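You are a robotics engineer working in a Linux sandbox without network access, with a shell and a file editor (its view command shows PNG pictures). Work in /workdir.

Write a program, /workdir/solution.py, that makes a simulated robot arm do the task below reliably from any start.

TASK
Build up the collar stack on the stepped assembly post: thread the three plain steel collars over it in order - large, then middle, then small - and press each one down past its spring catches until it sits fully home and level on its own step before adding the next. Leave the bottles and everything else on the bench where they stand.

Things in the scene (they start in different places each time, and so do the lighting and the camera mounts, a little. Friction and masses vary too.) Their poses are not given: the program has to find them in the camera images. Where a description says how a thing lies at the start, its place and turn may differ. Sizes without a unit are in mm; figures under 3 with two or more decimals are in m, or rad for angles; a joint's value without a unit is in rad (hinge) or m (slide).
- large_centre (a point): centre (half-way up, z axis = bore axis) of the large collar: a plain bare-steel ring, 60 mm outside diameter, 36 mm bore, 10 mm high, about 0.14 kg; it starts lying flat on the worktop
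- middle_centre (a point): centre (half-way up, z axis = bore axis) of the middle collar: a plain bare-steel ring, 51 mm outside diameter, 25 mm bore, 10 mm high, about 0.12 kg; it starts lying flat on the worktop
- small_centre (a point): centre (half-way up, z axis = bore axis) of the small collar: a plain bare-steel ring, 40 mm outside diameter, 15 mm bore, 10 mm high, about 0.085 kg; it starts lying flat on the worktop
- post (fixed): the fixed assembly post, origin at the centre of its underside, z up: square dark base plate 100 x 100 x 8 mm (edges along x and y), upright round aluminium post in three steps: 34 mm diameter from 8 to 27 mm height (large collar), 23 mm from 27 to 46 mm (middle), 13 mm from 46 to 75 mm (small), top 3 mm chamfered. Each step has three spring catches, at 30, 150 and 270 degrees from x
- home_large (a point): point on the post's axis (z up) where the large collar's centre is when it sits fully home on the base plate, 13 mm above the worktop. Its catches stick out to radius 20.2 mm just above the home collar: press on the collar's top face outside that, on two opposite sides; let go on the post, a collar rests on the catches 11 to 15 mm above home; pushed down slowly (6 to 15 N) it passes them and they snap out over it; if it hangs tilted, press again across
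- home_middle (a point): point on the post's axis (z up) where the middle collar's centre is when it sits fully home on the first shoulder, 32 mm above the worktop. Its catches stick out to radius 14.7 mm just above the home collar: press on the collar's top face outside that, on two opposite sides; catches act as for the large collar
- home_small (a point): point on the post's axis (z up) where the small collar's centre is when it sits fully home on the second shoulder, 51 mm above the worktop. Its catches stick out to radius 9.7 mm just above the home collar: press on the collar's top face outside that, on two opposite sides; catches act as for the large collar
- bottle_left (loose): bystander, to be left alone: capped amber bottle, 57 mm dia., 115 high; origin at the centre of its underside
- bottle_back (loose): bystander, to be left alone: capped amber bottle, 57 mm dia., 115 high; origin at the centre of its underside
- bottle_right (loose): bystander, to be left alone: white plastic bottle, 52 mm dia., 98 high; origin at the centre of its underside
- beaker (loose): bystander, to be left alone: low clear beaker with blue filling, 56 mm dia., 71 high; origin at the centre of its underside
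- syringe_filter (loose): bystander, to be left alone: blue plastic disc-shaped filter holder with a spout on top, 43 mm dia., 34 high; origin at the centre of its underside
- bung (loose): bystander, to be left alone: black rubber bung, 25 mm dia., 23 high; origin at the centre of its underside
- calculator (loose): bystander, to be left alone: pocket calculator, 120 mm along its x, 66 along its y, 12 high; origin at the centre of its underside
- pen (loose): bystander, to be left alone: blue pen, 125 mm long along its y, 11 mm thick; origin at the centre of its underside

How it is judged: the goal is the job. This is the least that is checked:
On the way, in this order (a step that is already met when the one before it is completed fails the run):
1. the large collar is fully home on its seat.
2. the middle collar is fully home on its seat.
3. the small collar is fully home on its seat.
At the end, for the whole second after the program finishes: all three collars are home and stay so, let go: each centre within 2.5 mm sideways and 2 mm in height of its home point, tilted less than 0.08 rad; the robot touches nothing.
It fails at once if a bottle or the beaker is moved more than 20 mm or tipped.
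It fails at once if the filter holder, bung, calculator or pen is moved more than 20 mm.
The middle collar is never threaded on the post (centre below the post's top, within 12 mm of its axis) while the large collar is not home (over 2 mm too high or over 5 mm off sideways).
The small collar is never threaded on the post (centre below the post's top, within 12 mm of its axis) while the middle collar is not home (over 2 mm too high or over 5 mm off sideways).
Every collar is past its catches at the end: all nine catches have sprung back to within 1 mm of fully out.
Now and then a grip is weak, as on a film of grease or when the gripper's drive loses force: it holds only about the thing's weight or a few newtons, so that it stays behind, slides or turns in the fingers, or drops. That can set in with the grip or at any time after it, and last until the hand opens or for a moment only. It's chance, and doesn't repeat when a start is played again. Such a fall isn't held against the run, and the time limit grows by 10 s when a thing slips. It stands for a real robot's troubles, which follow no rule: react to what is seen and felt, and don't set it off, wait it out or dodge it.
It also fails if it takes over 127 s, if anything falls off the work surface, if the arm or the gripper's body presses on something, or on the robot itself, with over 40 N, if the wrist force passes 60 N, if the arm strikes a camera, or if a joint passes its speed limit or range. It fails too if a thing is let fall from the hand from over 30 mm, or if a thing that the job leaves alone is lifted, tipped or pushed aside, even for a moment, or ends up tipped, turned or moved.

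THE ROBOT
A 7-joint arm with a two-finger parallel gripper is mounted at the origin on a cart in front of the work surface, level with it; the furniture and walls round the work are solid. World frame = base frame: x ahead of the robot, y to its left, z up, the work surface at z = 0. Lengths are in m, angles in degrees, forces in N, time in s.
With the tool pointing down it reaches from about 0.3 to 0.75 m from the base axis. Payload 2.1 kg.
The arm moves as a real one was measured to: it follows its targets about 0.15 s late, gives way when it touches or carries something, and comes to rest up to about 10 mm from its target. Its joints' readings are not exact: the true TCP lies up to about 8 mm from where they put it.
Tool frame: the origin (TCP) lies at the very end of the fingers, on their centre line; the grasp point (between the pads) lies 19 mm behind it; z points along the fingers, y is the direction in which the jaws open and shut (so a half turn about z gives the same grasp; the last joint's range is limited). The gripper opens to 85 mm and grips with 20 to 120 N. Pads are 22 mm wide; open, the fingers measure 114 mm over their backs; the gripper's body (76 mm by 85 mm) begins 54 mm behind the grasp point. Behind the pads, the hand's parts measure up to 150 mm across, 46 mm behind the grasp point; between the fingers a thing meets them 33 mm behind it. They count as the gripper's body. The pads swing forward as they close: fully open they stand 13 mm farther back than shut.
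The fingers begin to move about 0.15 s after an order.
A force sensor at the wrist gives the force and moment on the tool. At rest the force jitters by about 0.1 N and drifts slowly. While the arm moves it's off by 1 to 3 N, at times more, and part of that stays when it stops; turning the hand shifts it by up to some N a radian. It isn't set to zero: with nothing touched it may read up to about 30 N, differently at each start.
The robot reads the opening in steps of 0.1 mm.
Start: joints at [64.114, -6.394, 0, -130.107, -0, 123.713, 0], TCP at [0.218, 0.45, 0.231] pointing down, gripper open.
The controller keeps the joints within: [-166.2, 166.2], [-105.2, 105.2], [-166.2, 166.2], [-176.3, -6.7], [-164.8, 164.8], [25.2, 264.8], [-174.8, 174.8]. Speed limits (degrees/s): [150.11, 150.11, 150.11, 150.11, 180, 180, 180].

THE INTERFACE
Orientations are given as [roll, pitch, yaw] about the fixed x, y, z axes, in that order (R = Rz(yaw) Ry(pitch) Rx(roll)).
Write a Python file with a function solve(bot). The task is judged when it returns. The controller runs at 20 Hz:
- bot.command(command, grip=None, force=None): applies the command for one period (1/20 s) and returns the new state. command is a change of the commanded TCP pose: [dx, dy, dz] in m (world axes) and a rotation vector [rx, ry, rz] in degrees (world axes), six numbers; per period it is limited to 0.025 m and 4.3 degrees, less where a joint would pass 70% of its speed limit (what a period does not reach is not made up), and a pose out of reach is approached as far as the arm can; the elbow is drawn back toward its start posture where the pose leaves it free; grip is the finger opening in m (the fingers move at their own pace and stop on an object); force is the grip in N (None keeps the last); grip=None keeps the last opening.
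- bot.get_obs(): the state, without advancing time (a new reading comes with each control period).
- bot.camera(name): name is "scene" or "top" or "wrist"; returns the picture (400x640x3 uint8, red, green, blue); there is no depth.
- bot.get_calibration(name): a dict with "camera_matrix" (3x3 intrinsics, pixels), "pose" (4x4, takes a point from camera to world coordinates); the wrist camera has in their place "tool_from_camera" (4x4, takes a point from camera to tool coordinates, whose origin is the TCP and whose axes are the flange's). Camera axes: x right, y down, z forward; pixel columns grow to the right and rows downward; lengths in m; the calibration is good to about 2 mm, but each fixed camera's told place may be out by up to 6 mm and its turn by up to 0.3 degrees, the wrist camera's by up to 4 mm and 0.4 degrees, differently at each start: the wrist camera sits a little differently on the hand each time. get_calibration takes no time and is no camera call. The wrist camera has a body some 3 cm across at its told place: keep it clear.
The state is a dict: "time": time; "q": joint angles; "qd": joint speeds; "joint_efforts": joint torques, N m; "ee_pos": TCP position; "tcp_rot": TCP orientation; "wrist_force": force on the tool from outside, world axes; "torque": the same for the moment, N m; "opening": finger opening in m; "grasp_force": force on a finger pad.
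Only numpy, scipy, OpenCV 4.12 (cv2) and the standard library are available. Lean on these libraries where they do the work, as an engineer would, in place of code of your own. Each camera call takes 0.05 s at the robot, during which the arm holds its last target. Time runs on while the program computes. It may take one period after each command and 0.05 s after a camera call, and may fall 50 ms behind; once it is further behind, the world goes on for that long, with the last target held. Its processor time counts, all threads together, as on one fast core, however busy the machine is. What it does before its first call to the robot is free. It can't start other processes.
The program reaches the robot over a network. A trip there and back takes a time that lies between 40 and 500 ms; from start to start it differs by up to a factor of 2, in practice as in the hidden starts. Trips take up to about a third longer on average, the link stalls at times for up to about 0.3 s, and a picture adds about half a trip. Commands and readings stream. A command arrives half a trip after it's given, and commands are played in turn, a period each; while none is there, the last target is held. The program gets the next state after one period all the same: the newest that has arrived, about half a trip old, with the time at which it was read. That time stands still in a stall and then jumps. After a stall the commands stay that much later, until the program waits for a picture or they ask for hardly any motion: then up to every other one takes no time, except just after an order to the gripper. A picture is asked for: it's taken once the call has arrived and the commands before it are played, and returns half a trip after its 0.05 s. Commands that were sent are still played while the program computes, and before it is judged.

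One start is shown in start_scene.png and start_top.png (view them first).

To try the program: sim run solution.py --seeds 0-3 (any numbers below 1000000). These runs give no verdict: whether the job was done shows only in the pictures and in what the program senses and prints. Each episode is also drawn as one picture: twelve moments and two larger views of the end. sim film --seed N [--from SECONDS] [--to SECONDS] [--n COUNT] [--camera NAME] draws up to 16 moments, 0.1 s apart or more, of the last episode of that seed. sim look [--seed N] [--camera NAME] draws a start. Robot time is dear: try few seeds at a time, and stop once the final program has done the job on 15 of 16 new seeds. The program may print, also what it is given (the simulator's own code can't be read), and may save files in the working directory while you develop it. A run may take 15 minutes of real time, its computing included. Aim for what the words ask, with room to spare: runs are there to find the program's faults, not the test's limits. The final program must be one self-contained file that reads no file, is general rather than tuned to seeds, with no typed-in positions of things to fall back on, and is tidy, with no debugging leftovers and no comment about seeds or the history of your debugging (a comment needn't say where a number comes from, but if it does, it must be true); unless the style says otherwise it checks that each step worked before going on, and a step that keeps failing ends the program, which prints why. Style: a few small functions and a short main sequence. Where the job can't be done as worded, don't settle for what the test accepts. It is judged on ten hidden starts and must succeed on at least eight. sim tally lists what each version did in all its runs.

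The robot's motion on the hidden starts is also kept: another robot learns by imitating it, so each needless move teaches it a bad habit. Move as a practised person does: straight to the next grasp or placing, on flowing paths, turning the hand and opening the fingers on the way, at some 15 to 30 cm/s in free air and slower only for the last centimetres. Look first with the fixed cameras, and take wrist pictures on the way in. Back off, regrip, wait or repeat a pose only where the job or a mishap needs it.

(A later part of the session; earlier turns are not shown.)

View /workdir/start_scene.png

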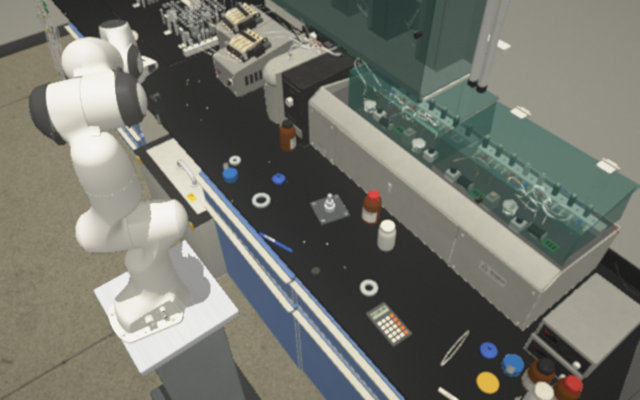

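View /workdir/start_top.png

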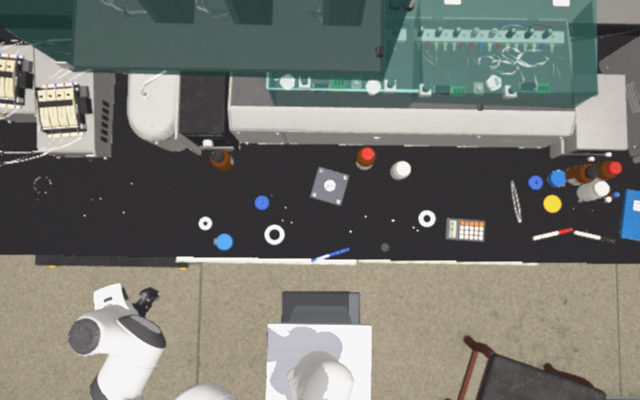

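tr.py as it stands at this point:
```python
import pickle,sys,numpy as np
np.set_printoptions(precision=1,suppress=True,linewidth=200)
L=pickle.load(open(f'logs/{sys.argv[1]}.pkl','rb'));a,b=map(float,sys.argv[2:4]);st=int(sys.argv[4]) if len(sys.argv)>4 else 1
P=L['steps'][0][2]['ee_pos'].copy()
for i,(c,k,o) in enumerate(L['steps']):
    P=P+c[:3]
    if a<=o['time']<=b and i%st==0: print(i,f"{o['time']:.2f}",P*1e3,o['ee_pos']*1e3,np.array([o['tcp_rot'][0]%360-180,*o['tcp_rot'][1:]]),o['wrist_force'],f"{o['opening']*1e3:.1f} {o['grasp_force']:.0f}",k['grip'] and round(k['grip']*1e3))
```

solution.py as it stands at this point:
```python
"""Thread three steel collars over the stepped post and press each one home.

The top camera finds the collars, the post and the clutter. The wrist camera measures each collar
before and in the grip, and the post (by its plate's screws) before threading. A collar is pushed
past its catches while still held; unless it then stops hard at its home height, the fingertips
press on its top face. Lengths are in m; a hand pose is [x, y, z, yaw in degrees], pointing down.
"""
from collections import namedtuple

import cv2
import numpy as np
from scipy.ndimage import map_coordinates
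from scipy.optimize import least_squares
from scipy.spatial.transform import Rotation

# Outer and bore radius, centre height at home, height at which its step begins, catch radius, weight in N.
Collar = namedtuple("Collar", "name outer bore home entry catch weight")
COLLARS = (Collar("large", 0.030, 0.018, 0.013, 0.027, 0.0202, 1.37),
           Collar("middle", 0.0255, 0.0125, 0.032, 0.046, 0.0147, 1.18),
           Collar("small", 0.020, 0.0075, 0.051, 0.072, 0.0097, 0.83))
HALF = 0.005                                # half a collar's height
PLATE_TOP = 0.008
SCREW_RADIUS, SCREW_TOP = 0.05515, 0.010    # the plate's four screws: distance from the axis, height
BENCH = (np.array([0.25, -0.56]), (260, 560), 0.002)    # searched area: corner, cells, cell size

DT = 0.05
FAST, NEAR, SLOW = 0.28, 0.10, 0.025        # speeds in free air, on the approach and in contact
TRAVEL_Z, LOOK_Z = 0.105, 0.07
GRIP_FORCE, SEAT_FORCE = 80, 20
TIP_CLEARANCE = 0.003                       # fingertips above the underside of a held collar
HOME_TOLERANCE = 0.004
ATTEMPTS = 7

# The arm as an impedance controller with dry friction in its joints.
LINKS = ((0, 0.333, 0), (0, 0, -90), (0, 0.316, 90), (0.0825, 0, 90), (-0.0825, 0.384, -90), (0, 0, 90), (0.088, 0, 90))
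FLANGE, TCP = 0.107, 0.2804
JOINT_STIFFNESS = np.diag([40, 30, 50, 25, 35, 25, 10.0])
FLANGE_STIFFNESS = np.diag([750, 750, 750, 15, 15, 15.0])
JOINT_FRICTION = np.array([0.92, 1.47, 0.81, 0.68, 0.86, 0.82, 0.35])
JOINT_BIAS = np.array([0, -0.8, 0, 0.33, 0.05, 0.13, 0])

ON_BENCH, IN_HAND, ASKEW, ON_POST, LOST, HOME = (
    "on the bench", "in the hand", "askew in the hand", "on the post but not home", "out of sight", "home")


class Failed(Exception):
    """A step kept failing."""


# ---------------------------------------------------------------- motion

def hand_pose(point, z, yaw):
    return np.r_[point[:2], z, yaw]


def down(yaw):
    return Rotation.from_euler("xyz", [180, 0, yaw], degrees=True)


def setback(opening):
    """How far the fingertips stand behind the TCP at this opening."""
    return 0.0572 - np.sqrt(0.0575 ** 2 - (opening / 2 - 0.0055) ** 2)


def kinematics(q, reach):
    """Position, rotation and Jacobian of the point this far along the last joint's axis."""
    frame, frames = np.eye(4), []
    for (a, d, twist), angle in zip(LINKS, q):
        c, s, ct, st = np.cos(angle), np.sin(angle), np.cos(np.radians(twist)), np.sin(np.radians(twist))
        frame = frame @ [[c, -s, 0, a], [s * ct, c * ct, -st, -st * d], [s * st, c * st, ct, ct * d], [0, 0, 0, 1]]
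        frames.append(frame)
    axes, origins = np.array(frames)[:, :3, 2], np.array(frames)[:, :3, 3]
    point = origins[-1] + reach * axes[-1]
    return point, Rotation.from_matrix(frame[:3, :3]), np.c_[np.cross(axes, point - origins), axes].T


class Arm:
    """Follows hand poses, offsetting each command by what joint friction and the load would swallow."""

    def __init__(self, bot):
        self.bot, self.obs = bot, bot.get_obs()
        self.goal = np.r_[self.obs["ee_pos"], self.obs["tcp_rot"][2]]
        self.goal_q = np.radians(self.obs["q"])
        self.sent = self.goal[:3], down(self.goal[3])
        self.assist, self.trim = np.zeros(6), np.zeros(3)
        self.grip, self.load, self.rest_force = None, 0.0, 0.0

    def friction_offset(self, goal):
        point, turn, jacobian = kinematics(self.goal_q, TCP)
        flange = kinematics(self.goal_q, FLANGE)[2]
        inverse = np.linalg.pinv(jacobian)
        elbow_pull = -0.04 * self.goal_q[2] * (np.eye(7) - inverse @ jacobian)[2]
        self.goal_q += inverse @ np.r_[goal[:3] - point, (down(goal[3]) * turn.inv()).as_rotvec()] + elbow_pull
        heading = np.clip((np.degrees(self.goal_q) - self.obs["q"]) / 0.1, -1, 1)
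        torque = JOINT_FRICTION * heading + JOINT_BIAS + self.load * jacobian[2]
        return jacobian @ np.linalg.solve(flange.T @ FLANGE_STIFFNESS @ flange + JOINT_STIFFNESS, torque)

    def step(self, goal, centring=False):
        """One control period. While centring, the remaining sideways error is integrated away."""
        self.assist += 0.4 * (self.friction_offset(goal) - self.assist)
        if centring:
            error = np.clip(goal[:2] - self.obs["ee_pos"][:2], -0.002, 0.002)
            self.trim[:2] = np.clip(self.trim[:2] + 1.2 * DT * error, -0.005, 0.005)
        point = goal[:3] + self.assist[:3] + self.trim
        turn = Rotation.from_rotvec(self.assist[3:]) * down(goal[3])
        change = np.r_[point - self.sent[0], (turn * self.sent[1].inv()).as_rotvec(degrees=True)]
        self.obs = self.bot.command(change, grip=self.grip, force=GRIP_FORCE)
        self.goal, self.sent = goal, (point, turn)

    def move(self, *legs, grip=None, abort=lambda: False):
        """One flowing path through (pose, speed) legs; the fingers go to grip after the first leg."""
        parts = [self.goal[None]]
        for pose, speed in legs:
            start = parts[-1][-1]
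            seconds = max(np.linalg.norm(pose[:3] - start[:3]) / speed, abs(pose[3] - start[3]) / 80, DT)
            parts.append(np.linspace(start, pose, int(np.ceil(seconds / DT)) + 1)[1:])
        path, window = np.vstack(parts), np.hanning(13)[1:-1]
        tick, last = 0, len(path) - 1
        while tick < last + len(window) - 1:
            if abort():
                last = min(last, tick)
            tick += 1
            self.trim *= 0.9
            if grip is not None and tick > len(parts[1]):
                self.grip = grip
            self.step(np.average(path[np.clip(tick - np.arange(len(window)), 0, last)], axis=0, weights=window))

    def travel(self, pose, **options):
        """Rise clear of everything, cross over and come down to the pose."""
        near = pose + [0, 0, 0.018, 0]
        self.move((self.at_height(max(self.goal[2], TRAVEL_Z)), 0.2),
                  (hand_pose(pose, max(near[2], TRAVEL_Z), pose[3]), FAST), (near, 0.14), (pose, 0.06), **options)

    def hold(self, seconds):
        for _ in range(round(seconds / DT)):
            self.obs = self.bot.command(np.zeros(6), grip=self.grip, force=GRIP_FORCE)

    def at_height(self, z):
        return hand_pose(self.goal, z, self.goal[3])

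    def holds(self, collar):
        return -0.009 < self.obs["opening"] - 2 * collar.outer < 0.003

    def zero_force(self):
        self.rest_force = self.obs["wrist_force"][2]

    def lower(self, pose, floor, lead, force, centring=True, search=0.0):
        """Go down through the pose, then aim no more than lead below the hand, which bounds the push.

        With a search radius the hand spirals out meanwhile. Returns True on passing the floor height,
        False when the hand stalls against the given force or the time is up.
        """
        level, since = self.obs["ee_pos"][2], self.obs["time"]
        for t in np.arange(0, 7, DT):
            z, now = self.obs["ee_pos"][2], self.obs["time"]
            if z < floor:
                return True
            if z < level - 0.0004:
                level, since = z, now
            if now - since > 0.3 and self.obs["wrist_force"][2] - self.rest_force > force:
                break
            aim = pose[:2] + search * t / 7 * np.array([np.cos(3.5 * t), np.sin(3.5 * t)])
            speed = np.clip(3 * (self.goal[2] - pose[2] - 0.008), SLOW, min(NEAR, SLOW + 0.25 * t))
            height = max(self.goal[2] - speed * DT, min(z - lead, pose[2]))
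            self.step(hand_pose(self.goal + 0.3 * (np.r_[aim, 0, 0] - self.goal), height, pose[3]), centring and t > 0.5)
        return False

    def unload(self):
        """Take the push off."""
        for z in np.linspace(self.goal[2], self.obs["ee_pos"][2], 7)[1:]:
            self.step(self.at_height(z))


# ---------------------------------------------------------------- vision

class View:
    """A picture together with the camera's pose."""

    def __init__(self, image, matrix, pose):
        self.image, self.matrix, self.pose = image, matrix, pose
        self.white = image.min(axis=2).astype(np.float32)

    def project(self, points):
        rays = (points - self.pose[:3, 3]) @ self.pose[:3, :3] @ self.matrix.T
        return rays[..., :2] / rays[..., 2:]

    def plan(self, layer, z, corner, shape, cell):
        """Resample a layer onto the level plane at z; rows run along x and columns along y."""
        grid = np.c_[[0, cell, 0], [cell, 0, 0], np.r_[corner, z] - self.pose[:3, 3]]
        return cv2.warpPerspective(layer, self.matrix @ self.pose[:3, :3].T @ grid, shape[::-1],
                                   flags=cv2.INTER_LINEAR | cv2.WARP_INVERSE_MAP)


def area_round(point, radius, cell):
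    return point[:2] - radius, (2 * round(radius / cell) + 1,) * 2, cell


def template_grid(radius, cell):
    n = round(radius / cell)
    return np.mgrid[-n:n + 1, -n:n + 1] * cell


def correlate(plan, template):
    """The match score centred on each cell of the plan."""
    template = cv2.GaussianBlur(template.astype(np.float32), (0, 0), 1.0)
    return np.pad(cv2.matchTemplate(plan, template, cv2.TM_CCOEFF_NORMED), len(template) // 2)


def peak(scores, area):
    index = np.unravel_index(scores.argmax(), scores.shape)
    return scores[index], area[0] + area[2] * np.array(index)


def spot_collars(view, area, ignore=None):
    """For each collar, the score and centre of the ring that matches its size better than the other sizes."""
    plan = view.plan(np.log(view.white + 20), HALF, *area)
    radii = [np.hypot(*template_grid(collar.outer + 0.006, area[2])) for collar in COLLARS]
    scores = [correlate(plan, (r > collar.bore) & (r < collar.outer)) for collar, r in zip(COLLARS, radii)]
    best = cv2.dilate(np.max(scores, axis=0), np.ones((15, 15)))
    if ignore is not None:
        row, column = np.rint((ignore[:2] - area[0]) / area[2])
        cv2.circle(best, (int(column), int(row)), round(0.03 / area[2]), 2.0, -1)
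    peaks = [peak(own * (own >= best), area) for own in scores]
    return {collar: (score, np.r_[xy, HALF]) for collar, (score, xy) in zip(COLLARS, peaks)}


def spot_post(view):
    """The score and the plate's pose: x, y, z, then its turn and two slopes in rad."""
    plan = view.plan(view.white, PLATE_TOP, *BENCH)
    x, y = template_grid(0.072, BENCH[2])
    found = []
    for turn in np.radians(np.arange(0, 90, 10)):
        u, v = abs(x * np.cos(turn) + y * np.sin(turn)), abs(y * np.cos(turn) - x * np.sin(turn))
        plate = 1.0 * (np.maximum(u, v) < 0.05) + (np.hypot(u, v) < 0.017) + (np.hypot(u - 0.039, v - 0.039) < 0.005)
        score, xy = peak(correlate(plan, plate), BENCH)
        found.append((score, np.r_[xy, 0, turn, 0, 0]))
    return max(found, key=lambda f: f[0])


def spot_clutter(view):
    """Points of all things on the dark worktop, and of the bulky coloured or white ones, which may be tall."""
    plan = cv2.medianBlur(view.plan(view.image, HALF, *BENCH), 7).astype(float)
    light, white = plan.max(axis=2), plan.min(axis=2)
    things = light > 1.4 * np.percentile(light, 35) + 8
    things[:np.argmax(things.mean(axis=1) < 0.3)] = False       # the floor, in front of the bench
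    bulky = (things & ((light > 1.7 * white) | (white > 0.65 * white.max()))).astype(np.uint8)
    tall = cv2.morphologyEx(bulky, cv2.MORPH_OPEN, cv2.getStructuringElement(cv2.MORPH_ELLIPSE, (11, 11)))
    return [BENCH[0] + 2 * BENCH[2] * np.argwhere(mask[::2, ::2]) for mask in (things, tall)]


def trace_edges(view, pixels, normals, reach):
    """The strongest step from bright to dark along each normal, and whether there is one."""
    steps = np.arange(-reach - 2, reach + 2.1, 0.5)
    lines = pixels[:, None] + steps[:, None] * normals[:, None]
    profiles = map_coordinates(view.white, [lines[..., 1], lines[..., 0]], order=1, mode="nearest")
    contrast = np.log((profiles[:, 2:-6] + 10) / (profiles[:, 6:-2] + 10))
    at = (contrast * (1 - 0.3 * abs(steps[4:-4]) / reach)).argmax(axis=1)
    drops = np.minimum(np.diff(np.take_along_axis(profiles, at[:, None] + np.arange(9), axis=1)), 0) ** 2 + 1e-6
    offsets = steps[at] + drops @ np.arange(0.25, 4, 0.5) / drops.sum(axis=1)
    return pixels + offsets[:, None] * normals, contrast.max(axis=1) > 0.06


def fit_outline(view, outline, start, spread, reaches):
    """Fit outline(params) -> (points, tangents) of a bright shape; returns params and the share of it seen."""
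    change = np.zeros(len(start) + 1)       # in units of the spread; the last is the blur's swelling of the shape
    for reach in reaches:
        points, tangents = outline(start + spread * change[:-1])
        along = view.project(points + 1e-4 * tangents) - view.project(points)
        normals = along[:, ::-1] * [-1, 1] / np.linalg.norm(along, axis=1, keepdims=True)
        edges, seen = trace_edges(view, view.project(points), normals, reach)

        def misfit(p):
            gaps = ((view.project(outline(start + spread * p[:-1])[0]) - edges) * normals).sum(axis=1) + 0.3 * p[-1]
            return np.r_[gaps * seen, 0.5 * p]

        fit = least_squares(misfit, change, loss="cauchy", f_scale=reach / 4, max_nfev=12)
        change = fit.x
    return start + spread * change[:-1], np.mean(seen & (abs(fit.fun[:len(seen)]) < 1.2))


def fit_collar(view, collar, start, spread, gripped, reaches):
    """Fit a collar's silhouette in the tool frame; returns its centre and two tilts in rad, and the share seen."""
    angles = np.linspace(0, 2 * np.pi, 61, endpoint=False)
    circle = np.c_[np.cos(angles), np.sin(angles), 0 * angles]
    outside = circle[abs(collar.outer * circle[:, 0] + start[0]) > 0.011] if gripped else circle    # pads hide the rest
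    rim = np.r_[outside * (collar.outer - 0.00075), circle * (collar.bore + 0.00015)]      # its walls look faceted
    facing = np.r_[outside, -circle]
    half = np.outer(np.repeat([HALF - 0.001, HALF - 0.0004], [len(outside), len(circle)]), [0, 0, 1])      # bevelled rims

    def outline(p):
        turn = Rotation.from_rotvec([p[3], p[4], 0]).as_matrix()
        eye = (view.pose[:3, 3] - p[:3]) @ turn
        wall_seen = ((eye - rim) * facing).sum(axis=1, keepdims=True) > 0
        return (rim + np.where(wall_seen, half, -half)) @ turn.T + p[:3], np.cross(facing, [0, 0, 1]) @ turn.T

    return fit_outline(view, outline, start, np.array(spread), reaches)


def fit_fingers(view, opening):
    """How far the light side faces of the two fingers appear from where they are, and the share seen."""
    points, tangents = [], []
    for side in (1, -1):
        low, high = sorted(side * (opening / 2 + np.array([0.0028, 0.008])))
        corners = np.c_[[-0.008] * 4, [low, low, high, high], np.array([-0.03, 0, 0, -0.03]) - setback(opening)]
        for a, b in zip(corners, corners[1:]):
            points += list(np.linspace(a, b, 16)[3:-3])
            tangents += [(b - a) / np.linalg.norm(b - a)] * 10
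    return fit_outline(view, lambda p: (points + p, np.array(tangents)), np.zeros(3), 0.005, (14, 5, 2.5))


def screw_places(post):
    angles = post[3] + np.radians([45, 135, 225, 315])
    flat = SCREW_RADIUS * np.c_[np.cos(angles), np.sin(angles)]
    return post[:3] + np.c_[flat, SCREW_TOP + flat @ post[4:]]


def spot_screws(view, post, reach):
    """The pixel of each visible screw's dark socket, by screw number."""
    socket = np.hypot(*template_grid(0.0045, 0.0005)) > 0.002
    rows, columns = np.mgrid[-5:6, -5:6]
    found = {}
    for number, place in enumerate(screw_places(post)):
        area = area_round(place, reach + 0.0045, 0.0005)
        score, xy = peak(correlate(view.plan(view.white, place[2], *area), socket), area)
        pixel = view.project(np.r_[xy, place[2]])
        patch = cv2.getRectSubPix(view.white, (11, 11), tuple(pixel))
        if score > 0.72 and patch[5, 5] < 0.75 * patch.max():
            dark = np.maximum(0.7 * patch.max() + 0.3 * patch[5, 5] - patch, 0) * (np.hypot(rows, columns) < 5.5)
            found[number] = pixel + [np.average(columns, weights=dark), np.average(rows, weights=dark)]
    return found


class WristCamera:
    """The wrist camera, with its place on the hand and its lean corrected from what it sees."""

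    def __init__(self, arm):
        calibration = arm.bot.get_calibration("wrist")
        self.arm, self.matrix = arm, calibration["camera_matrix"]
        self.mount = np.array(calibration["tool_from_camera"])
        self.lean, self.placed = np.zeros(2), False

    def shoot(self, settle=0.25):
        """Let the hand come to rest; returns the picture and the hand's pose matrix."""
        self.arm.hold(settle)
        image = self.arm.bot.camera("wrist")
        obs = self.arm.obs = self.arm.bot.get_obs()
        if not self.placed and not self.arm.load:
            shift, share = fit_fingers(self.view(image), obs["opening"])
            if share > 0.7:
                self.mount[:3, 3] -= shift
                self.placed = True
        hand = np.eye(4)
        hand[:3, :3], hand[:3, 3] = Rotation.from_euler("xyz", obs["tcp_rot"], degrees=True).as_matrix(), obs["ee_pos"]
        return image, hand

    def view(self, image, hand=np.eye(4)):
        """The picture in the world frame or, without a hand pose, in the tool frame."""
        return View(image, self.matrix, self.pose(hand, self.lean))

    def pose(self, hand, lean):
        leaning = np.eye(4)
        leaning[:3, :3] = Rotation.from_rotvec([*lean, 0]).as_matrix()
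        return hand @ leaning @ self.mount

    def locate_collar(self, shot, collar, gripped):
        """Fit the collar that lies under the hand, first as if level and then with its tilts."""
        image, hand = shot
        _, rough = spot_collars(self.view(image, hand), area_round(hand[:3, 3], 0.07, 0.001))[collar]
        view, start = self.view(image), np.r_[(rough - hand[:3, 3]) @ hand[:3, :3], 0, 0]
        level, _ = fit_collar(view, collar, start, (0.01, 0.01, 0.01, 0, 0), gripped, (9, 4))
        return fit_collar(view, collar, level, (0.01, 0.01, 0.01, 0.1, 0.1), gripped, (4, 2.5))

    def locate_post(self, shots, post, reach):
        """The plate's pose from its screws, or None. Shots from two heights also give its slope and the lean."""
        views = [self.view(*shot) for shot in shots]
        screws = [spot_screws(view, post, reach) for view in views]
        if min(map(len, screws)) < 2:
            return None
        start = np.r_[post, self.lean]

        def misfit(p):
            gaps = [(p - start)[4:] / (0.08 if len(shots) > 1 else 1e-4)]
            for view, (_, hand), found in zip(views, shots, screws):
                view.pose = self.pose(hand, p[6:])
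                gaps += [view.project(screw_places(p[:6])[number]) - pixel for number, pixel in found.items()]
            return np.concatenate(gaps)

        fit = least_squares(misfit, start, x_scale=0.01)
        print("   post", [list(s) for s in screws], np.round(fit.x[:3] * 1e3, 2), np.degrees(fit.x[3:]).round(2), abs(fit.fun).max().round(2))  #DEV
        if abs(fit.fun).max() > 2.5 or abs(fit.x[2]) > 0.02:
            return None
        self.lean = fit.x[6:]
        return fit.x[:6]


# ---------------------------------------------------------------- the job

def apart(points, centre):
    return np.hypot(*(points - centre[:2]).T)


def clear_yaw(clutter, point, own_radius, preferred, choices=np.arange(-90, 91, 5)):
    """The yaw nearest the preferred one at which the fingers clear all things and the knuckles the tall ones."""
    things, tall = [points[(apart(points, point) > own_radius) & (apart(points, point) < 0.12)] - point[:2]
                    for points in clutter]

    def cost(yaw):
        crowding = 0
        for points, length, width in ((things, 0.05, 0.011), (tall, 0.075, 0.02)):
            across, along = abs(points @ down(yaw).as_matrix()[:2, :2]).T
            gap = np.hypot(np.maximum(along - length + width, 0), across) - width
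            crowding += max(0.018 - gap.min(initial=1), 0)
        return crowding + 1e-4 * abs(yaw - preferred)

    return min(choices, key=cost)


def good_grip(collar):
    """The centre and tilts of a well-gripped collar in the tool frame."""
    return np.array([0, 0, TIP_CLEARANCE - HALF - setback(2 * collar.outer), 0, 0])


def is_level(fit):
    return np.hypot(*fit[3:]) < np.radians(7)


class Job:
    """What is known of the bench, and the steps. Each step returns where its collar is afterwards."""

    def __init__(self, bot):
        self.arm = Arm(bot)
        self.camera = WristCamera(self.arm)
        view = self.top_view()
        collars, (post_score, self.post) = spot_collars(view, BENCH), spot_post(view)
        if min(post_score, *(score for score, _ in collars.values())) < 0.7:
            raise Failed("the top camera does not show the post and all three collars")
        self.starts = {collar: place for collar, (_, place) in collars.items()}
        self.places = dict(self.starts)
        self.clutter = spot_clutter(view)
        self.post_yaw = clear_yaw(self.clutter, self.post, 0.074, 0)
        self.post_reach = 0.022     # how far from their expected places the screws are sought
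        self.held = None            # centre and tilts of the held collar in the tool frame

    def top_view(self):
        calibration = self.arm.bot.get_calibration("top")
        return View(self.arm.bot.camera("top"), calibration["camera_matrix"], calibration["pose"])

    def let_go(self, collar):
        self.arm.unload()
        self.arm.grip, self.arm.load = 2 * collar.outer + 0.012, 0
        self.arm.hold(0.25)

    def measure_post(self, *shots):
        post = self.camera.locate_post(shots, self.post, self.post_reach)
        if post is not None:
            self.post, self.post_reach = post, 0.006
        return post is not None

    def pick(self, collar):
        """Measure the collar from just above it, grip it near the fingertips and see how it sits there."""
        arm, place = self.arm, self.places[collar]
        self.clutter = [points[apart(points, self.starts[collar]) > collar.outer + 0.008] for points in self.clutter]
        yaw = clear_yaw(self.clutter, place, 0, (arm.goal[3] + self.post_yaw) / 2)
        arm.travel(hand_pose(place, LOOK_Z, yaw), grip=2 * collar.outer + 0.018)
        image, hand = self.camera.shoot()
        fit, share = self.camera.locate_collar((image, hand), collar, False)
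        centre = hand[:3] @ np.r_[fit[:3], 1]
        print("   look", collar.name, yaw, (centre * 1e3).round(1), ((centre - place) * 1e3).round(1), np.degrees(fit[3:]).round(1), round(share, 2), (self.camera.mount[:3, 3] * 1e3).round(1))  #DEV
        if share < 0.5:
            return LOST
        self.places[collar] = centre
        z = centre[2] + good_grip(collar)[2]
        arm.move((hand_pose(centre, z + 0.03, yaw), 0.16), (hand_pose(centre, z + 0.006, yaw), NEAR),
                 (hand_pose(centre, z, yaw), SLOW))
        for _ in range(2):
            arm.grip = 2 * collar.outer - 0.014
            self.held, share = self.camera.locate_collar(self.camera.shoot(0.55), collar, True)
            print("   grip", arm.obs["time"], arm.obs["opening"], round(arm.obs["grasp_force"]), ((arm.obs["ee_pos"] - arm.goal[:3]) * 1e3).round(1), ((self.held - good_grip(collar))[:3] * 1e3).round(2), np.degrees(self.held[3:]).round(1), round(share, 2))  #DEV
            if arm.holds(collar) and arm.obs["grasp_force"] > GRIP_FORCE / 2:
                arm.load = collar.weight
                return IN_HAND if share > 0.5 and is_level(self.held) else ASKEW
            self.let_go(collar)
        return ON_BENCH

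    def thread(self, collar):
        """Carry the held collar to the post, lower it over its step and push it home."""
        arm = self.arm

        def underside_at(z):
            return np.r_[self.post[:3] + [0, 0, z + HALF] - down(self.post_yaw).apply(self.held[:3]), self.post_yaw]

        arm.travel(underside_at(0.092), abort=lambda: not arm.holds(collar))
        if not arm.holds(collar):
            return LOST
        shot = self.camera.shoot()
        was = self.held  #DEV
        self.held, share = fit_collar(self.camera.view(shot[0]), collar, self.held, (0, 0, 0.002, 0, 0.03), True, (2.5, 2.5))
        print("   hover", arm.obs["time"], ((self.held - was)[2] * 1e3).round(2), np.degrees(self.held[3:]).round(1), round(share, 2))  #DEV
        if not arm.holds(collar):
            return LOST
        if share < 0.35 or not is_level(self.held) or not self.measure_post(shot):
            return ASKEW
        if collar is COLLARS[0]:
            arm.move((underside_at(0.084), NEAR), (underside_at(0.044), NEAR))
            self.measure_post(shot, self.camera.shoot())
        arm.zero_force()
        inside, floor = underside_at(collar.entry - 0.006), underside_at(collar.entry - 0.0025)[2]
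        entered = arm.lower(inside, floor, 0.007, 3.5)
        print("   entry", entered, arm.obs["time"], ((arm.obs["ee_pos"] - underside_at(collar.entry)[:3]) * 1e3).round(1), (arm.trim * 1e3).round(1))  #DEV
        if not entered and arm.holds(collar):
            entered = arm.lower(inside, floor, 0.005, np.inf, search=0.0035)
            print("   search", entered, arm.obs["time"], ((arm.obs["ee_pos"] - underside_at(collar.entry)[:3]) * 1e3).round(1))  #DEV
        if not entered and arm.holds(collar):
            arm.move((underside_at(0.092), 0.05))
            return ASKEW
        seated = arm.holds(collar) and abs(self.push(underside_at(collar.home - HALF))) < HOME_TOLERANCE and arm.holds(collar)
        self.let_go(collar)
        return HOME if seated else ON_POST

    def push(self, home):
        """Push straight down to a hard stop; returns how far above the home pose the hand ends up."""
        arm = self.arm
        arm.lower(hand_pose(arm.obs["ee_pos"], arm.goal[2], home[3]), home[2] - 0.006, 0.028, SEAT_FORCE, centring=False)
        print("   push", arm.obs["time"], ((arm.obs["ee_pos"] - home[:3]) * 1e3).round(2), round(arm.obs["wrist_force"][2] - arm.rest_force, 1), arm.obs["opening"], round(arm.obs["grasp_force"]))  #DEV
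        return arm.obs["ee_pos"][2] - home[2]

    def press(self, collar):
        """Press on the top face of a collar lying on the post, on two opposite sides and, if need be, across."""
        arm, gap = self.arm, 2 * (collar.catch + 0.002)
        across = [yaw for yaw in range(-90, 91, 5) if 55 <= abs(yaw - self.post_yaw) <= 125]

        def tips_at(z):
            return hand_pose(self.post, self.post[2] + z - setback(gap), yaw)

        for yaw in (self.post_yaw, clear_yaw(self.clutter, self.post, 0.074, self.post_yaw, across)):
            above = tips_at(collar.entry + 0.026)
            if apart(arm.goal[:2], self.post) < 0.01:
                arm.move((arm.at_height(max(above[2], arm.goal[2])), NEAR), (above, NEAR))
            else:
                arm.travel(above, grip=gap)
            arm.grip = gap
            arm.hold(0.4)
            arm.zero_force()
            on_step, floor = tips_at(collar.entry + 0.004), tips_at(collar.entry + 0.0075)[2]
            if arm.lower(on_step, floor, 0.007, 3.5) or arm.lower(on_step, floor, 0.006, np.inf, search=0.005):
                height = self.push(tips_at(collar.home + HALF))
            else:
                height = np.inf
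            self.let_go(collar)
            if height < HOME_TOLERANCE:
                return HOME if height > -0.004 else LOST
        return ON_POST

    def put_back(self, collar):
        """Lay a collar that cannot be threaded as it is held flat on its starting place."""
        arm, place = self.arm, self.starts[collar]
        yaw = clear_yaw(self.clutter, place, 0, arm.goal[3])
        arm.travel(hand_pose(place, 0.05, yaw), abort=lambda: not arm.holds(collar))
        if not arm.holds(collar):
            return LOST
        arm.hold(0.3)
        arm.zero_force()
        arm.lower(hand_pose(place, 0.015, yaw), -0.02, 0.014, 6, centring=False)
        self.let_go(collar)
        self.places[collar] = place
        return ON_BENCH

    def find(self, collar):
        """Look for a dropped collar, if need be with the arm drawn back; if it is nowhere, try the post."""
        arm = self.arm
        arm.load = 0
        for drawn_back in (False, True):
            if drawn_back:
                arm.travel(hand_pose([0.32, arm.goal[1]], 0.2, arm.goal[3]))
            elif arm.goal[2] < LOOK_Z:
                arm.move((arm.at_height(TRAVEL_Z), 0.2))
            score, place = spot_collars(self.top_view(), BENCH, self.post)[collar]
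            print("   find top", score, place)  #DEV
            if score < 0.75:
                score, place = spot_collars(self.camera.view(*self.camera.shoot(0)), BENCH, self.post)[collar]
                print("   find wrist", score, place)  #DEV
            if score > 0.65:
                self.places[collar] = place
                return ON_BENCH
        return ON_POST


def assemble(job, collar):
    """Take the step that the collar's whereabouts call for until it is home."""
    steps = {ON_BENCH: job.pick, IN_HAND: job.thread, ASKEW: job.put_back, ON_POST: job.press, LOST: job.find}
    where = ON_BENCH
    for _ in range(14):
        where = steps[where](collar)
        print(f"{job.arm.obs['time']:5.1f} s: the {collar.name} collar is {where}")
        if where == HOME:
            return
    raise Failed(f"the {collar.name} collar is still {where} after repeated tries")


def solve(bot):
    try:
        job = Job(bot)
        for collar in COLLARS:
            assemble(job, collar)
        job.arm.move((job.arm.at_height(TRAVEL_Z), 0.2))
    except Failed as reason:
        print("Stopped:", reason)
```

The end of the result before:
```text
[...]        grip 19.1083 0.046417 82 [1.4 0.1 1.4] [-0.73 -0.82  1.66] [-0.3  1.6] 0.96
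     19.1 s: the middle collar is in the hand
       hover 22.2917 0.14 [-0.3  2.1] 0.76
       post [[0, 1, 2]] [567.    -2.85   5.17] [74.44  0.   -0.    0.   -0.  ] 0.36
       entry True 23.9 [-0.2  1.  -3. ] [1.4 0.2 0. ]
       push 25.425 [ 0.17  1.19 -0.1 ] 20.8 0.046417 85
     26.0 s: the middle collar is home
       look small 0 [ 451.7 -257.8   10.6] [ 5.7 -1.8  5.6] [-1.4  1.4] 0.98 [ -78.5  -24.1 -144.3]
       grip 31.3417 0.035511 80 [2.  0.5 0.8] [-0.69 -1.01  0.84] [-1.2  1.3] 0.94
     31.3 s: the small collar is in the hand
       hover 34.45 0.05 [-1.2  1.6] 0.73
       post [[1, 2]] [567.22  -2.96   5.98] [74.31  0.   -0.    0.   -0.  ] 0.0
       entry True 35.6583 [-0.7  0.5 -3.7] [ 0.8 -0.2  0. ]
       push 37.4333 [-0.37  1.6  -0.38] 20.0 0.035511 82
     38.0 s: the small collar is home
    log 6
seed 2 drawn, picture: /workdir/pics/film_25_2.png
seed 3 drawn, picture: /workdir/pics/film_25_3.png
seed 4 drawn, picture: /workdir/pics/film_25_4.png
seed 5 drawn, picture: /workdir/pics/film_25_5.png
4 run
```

```bash
cd /workdir; python3 - <<'E'
import pickle,cv2,numpy as np
ims=[]
for k in (6,8,7):
    ims+=[cv2.resize(p[1][80:380,110:430,::-1],None,fx=1.5,fy=1.5) for p in pickle.load(open(f'/workdir/logs/{k}.pkl','rb'))['pics'] if p[2]['grasp_force']>5 and p[2]['ee_pos'][2]>.03]
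cv2.imwrite('/workdir/m0.png',np.vstack([np.hstack(ims[i:i+4]) for i in (0,4,8)]))
E
```

View /workdir/m0.png

View /workdir/pics/film_25_5.png

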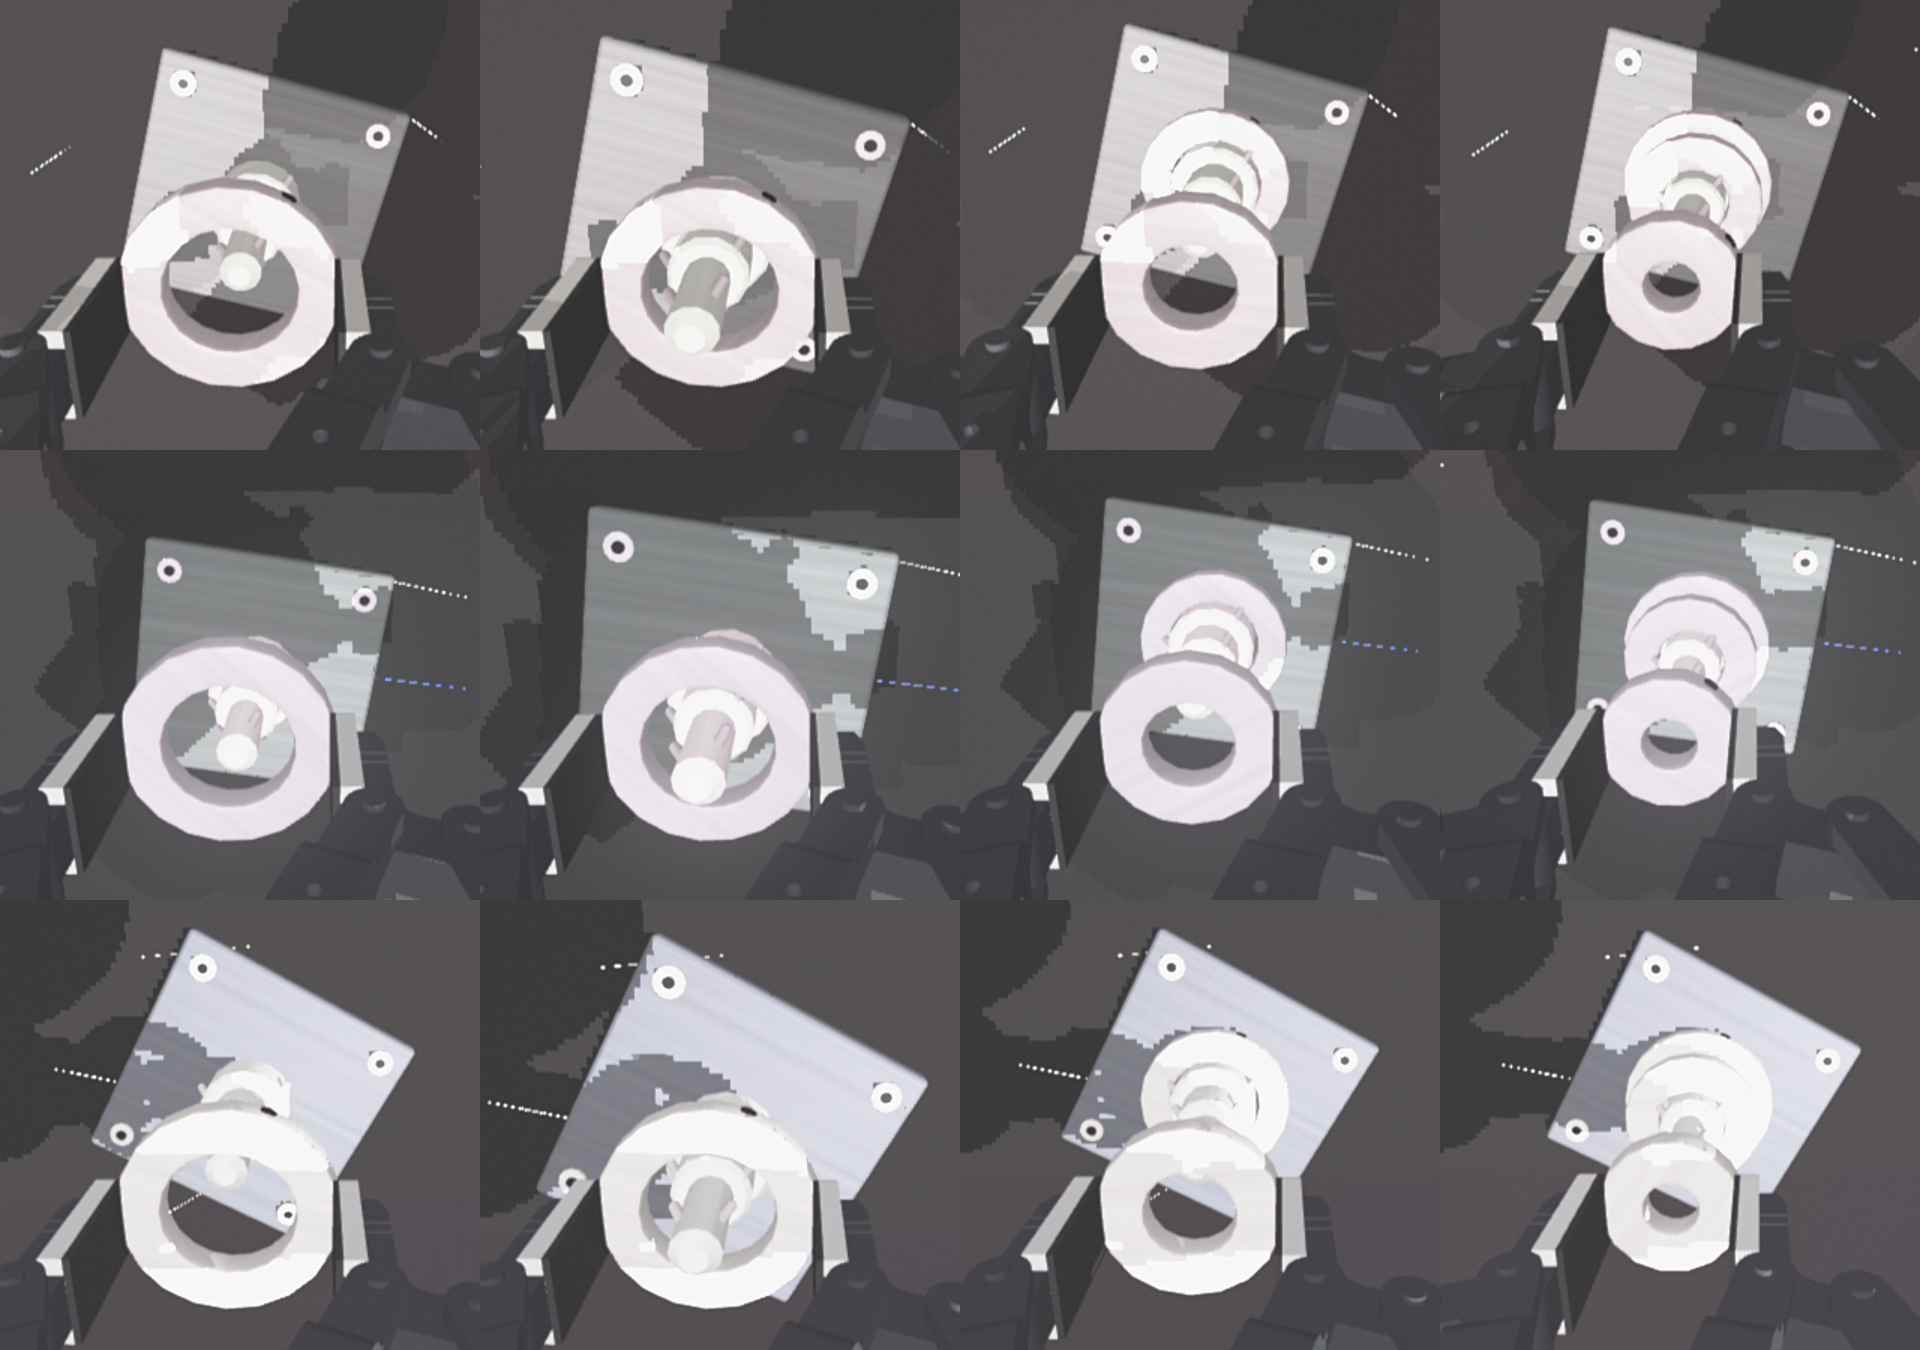

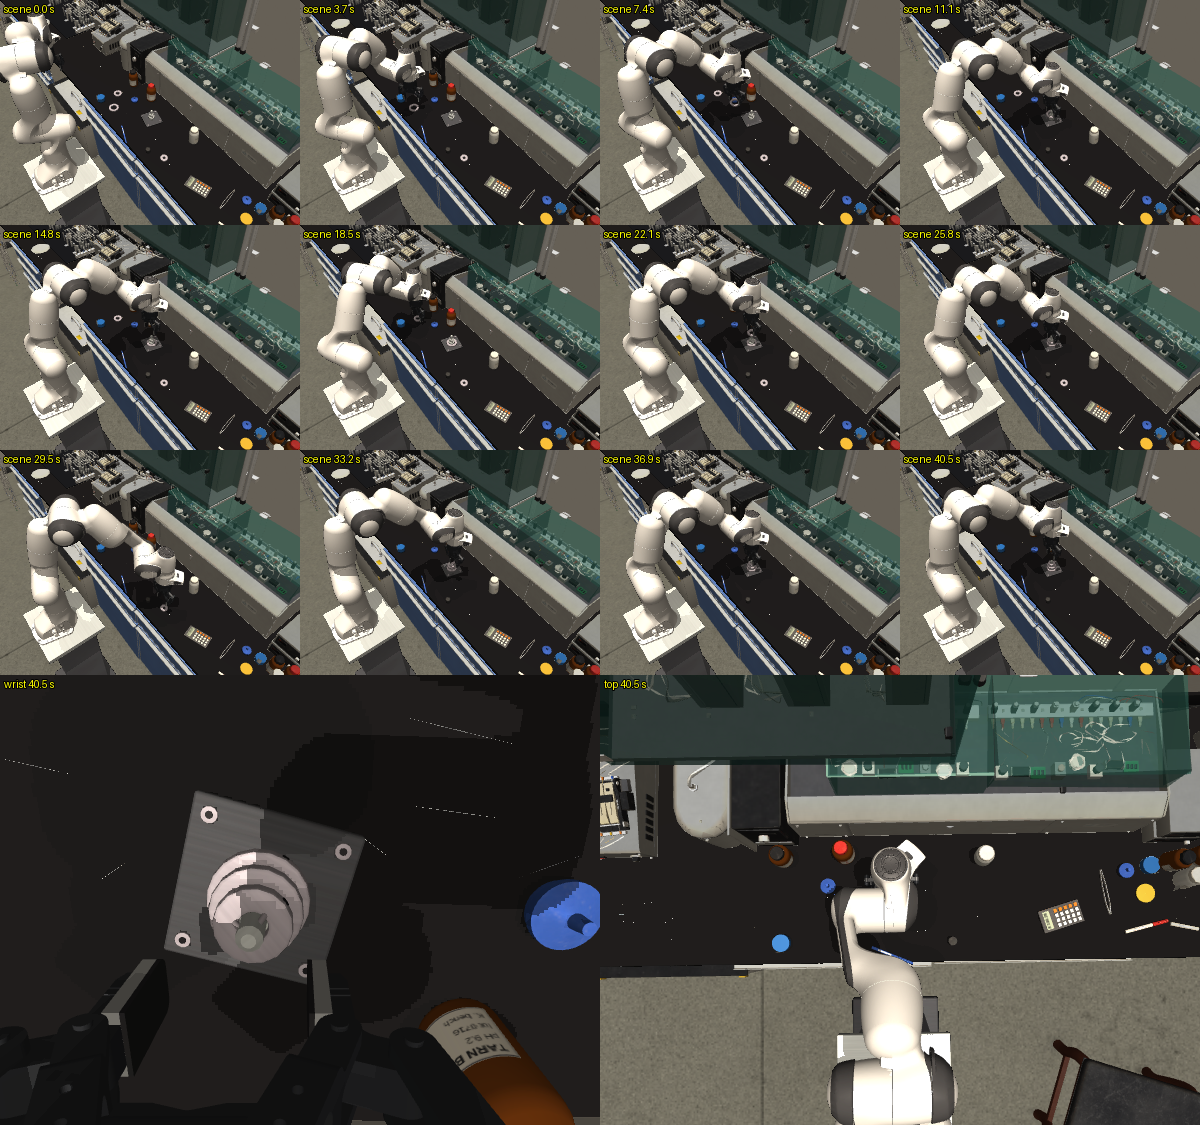

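```bash
cd /workdir; python3 tr.py 9 20.6 22.3 2; python3 tr.py 5 4.8 6.4 2; python3 - <<'E'
s=open('/workdir/solution.py').read()
def R(a,b):
    global s
    assert s.count(a)==1,a
    s=s.replace(a,b)
a=s.index('def screw_places');b=s.index('class WristCamera')
s=s[:a]+'''def on_axis(post, height):
    """The point of the post's axis at a height above its underside."""
    return post[:3] + np.r_[(SCREW_TOP - height) * post[4:], height]


def screw_places(post):
    angles = post[3] + np.radians([45, 135, 225, 315])
    flat = SCREW_RADIUS * np.c_[np.cos(angles), np.sin(angles)]
    return on_axis(post, SCREW_TOP) + np.c_[flat, flat @ post[4:]]


def spot_screws(view, post, reach):
    """The pixel of each screw's dark socket, by screw number, where its bright head shows all round it."""
    cell = 0.0005
    grid = template_grid(0.004, cell)
    radius = np.hypot(*grid)
    found = {}
    for number, place in enumerate(screw_places(post)):
        area = area_round(place, reach + 0.004, cell)
        score, xy = peak(correlate(view.plan(view.white, place[2], *area), radius > 0.0019), area)
        patch = view.plan(view.white, place[2], *area_round(xy, 0.004, cell))
        socket, head = patch[radius < 0.001].mean(), patch[abs(radius - 0.0035) < 0.0003].min()
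        print("      ", number, round(float(score), 2), round(float(socket / (head + 1)), 2), end="")  #DEV
        if score > 0.6 and socket < 0.8 * head:
            dark = np.maximum(0.8 * head + 0.2 * socket - patch, 0) * (radius < 0.0035)
            found[number] = view.project(np.r_[xy + (grid * dark).sum(axis=(1, 2)) / dark.sum(), place[2]])
    return found


'''+s[b:]
R('self.post[:3] + [0, 0, z + HALF]','on_axis(self.post, z + HALF)')
R('hand_pose(self.post, self.post[2] + z - setback(gap), yaw)','np.r_[on_axis(self.post, z) - [0, 0, setback(gap)], yaw]')
R('''        self.post_yaw = clear_yaw(self.clutter, self.post, 0.074, 0)
''','''        corner = np.degrees(self.post[3]) - 45      # with a corner of the plate toward it, the camera sees three screws
        self.post_yaw = clear_yaw(self.clutter, self.post, 0.074, corner - np.clip(corner, -10, 10))
''')
open('/workdir/solution.py','w').write(s)
E
cat > rep2.py <<'E'
import pickle,sys,types
from solution import *
for k in sys.argv[1:]:
    L=pickle.load(open(f'logs/{k}.pkl','rb'));cur=[None]
    bot=types.SimpleNamespace(get_calibration=lambda n:L['cal'][n],camera=lambda n:cur[0][1],get_obs=lambda:cur[0][2])
    cam=WristCamera(types.SimpleNamespace(bot=bot,hold=lambda s:0,load=0));c=L['cal']['top'];post=spot_post(View(L['pics'][0][1],c['camera_matrix'],c['pose']))[1];reach=.022;print(k)
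    for p in L['pics'][1:]:
        if p[0]!='wrist': continue
        cur[0]=p;s=cam.shoot()
        if p[2]['grasp_force']>5 and p[2]['ee_pos'][2]>.03:
            r=cam.locate_post([s] if p[2]['ee_pos'][2]>.07 else [last,s],post,reach);last=s
            if r is None: print('NONE')
            else: post=r;reach=.006
E
python3 rep2.py 2 3 4 6 7 8 9
```

```text
358 20.62 [512.7 330.1   3.8] [507.1 324.3   6.6] [-0.1  0.1 -4.9] [ 3.6 -0.6 -0. ] 69.0 0 37
360 20.74 [512.7 330.1   3.8] [507.3 324.4   6.5] [-0.1  0.1 -4.9] [ 3.4 -0.7  0.2] 69.0 0 37
362 20.84 [512.7 330.1   3.8] [507.3 324.3   6.5] [-0.1  0.1 -4.9] [ 3.6 -0.6  0.2] 69.0 0 37
364 20.95 [512.7 330.1   3.8] [507.3 324.3   6.4] [-0.1  0.1 -5. ] [ 3.6 -0.6  0.2] 59.6 0 37
366 21.46 [510.7 328.5   5.8] [508.8 325.4   7.6] [ 0.  -0.1 -5. ] [5.3 1.2 2.4] 46.6 82 37
368 21.52 [509.6 327.9   6. ] [509.5 326.    8.2] [ 0.1 -0.1 -5. ] [ 3.3 -0.8 -0.5] 46.6 82 37
370 21.68 [508.1 327.1   7.9] [509.2 325.8   7.3] [ 0.  -0.1 -5. ] [ 2.9 -0.9  3.2] 46.6 82 37
372 21.79 [507.5 326.6   9. ] [509.2 325.8   7.3] [ 0.  -0.1 -5. ] [ 2.8 -0.7  3.3] 46.6 82 63
374 21.89 [507.5 326.6   9. ] [509.2 325.8   7.2] [-0.  -0.1 -5. ] [ 3.  -0.8  4. ] 46.6 83 63
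376 21.98 [507.5 326.6   9. ] [509.2 325.8   7.2] [-0.  -0.1 -5. ] [ 2.9 -1.   5.2] 46.6 83 63
378 22.03 [507.5 326.6   9. ] [509.2 325.8   7.2] [-0.  -0.1 -5.1] [ 3.4 -0.7  3.3] 46.6 82 37
380 22.12 [507.5 326.6   9. ] [509.1 325.8   7.2] [-0.  -0.1 -5.1] [ 3.6 -0.6  2.6] 46.6 82 37
382 22.28 [507.5 326.6   9. ] [507.9 324.9   6.2] [-0.1  0.  -5.2] [ 3.4 -0.4  0.2] 62.6 0 37
82 4.93 [420.3 155.2   4.5] [420.5 155.6  -0.5] [-0.   0.1 30. ] [ -0.4  -3.  -10.4] 68.9 0 46
84 5.56 [422.4 155.7   1.8] [419.3 155.2   0.6] [ 0. -0. 30.] [ -0.6  -2.9 -11.5] 57.7 19 46
86 5.65 [423.9 156.1  -0.7] [419.2 155.1   0.5] [ 0. -0. 30.] [ -0.5  -2.9 -11.6] 57.7 19 46
88 5.76 [423.2 156.   -0.3] [419.2 155.1   0.5] [ 0. -0. 30.] [ -0.5  -2.9 -11.5] 57.7 19 46
90 5.86 [421.8 155.7   1.1] [419.2 155.2   0.6] [ 0. -0. 30.] [ -0.6  -3.1 -11.5] 57.7 19 72
92 5.92 [421.4 155.6   1.6] [419.2 155.2   0.6] [ 0. -0. 30.] [ -0.6  -3.  -11.5] 57.7 19 72
94 6.03 [421.2 155.6   1.8] [419.2 155.3   0.5] [ 0.  -0.  30.1] [ -0.5  -2.9 -11.5] 57.7 19 72
96 6.16 [419.6 155.2   4.5] [419.4 155.3   0.5] [ 0.  -0.  30.1] [ -0.5  -2.9 -11.6] 57.7 19 72
98 6.27 [417.4 154.6  10. ] [419.8 155.5   0.7] [ 0.  -0.  30.1] [ -0.4  -3.3 -10.4] 63.6 0 72
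100 6.37 [415.7 153.9  20.2] [420.4 155.8   1. ] [ 0.  -0.1 30.1] [ -0.4  -2.8 -10.5] 72.0 0 72
2
       0 0.93 0.42       1 0.92 0.28       2 0.94 0.25       3 0.95 0.33   post [[0, 1, 2, 3]] [546.96 -88.98   5.89] [56.13  0.   -0.    0.   -0.  ] 0.46
       0 0.91 0.42       1 0.9 0.27       2 0.92 0.25       3 0.94 0.33       0 0.94 0.27       1 0.88 0.29       2 0.91 0.27       3 0.35 1.0   post [[0, 1, 2, 3], [0, 1, 2]] [546.66 -86.06   4.77] [56.17  0.56  1.16  2.09 -0.41] 0.46
       0 0.93 0.41       1 0.91 0.28       2 0.92 0.25       3 0.53 1.0   post [[0, 1, 2]] [546.13 -85.56   4.85] [56.17  0.56  1.16  2.09 -0.41] 0.08
       0 0.93 0.42       1 0.91 0.27       2 0.92 0.25       3 0.39 1.0   post [[0, 1, 2]] [546.21 -86.22   5.05] [56.11  0.56  1.16  2.09 -0.41] 0.04
3
       0 0.94 0.41       1 0.9 0.37       2 0.96 0.37       3 0.96 0.33   post [[0, 1, 2, 3]] [574.3   52.67   6.05] [29.89  0.   -0.    0.   -0.  ] 0.61
       0 0.91 0.41       1 0.89 0.39       2 0.96 0.37       3 0.96 0.32       0 0.93 0.32       1 0.89 0.36       2 0.95 0.39       3 0.44 1.02   post [[0, 1, 2, 3], [0, 1, 2]] [572.67  52.64   5.08] [ 3.008e+01 -2.900e-01 -7.500e-01  2.000e-02 -1.310e+00] 0.52
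       0 0.93 0.33       1 0.87 0.47       2 0.95 0.39       3 0.95 0.34   post [[0, 1, 2, 3]] [572.09  49.94   5.14] [ 3.007e+01 -2.900e-01 -7.500e-01  2.000e-02 -1.310e+00] 0.17
       0 0.93 0.33       1 0.9 0.41       2 0.95 0.4       3 0.94 0.34   post [[0, 1, 2, 3]] [572.37  50.     5.2 ] [ 3.012e+01 -2.900e-01 -7.500e-01  2.000e-02 -1.310e+00] 0.23
       0 0.94 0.32       1 0.9 0.36       2 0.94 0.4       3 0.92 0.39   post [[0, 1, 2, 3]] [571.66  52.94   5.35] [ 3.035e+01 -2.900e-01 -7.500e-01  2.000e-02 -1.310e+00] 0.22
4
       0 0.95 0.3       1 0.9 0.33       2 0.9 0.55       3 0.93 0.29   post [[0, 1, 2, 3]] [587.77 -79.37   5.9 ] [27.37  0.   -0.    0.   -0.  ] 0.69
       0 0.92 0.3       1 0.9 0.33       2 0.89 0.59       3 0.92 0.29       0 0.89 0.31       1 0.87 0.35       2 0.88 0.56       3 0.49 1.0   post [[0, 1, 2, 3], [0, 1, 2]] [586.85 -77.58   4.87] [27.44  0.55  0.75  1.31 -0.84] 0.29
       0 0.92 0.29       1 0.9 0.34       2 0.82 0.61       3 0.92 0.28   post [[0, 1, 2, 3]] [586.02 -77.65   4.74] [27.48  0.55  0.75  1.31 -0.84] 0.11
6
       0 0.89 0.37       1 0.92 0.53       2 0.55 1.02       3 0.54 1.12   post [[0, 1]] [567.18  -1.29   4.13] [74.49 -0.    0.    0.   -0.  ] 0.0
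       0 0.89 0.37       1 0.9 0.53       2 0.32 1.01       3 0.51 1.08       0 0.85 0.33       1 0.92 0.52       2 0.31 1.11       3 0.8 0.28   post [[0, 1], [0, 1, 3]] [566.94  -1.27   4.59] [ 7.46e+01  4.30e-01  1.50e-01 -2.00e-02 -1.70e-01] 0.09
       0 0.88 0.33       1 0.9 0.55       2 0.92 0.35       3 0.51 1.11   post [[0, 1, 2]] [566.8   -2.89   5.13] [ 7.446e+01  4.300e-01  1.500e-01 -2.000e-02 -1.700e-01] 0.24
       0 0.87 0.36       1 0.89 0.55       2 0.94 0.34       3 0.45 1.02   post [[0, 1, 2]] [566.98  -3.19   5.29] [ 7.456e+01  4.300e-01  1.500e-01 -2.000e-02 -1.700e-01] 0.18
7
       0 0.95 0.43       1 0.94 0.36       2 0.92 0.22       3 0.86 0.41   post [[0, 1, 2, 3]] [501.22 -59.7    4.55] [61.17  0.   -0.    0.   -0.  ] 0.26
       0 0.93 0.43       1 0.93 0.36       2 0.91 0.22       3 0.84 0.43       0 0.92 0.44       1 0.92 0.37       2 0.77 0.32       3 0.21 1.0   post [[0, 1, 2, 3], [0, 1, 2]] [500.67 -59.44   4.29] [60.98 -0.19 -0.23  0.2  -0.46] 0.39
       0 0.91 0.43       1 0.93 0.35       2 0.9 0.22       3 0.49 1.0   post [[0, 1, 2]] [500.77 -60.58   4.41] [61.2  -0.19 -0.23  0.2  -0.46] 0.08
       0 0.9 0.45       1 0.92 0.36       2 0.9 0.22       3 0.55 1.1   post [[0, 1, 2]] [501.05 -59.92   4.4 ] [61.12 -0.19 -0.23  0.2  -0.46] 0.1
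8
       0 0.9 0.29       1 0.91 0.28       2 0.48 1.0       3 0.62 1.0   post [[0, 1]] [511.43  44.47   4.71] [81.09 -0.   -0.   -0.   -0.  ] 0.0
       0 0.91 0.29       1 0.91 0.28       2 0.44 1.0       3 0.53 1.06       0 0.91 0.43       1 0.87 0.29       2 0.3 1.06       3 0.57 1.07   post [[0, 1], [0, 1]] [509.36  46.09   5.16] [ 8.10e+01  4.00e-02  2.40e-01  1.21e+00 -1.59e+00] 0.35
       0 0.93 0.42       1 0.88 0.28       2 0.31 1.0       3 0.45 1.02   post [[0, 1]] [508.64  45.09   5.08] [ 8.106e+01  4.000e-02  2.400e-01  1.210e+00 -1.590e+00] 0.0
       0 0.93 0.42       1 0.88 0.28       2 0.58 1.1       3 0.45 1.06   post [[0, 1]] [508.41  45.66   5.08] [ 8.096e+01  4.000e-02  2.400e-01  1.210e+00 -1.590e+00] 0.0
9
       0 0.92 0.29       1 0.91 0.33       2 0.95 0.32       3 0.93 0.29   post [[0, 1, 2, 3]] [587.28 -79.2    5.68] [27.52  0.   -0.    0.   -0.  ] 0.64
       0 0.91 0.3       1 0.9 0.34       2 0.94 0.33       3 0.92 0.29       0 0.89 0.31       1 0.89 0.34       2 0.92 0.32       3 0.39 1.0   post [[0, 1, 2, 3], [0, 1, 2]] [587.75 -77.7    5.  ] [27.52  1.22  0.72  1.19  0.22] 0.27
       0 0.91 0.3       1 0.9 0.34       2 0.86 0.62       3 0.93 0.28   post [[0, 1, 2, 3]] [587.86 -76.74   4.68] [27.54  1.22  0.72  1.19  0.22] 0.15
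       0 0.93 0.29       1 0.91 0.34       2 0.86 0.62       3 0.89 0.4   post [[0, 1, 2, 3]] [588.05 -76.71   4.18] [27.57  1.22  0.72  1.19  0.22] 0.28
```

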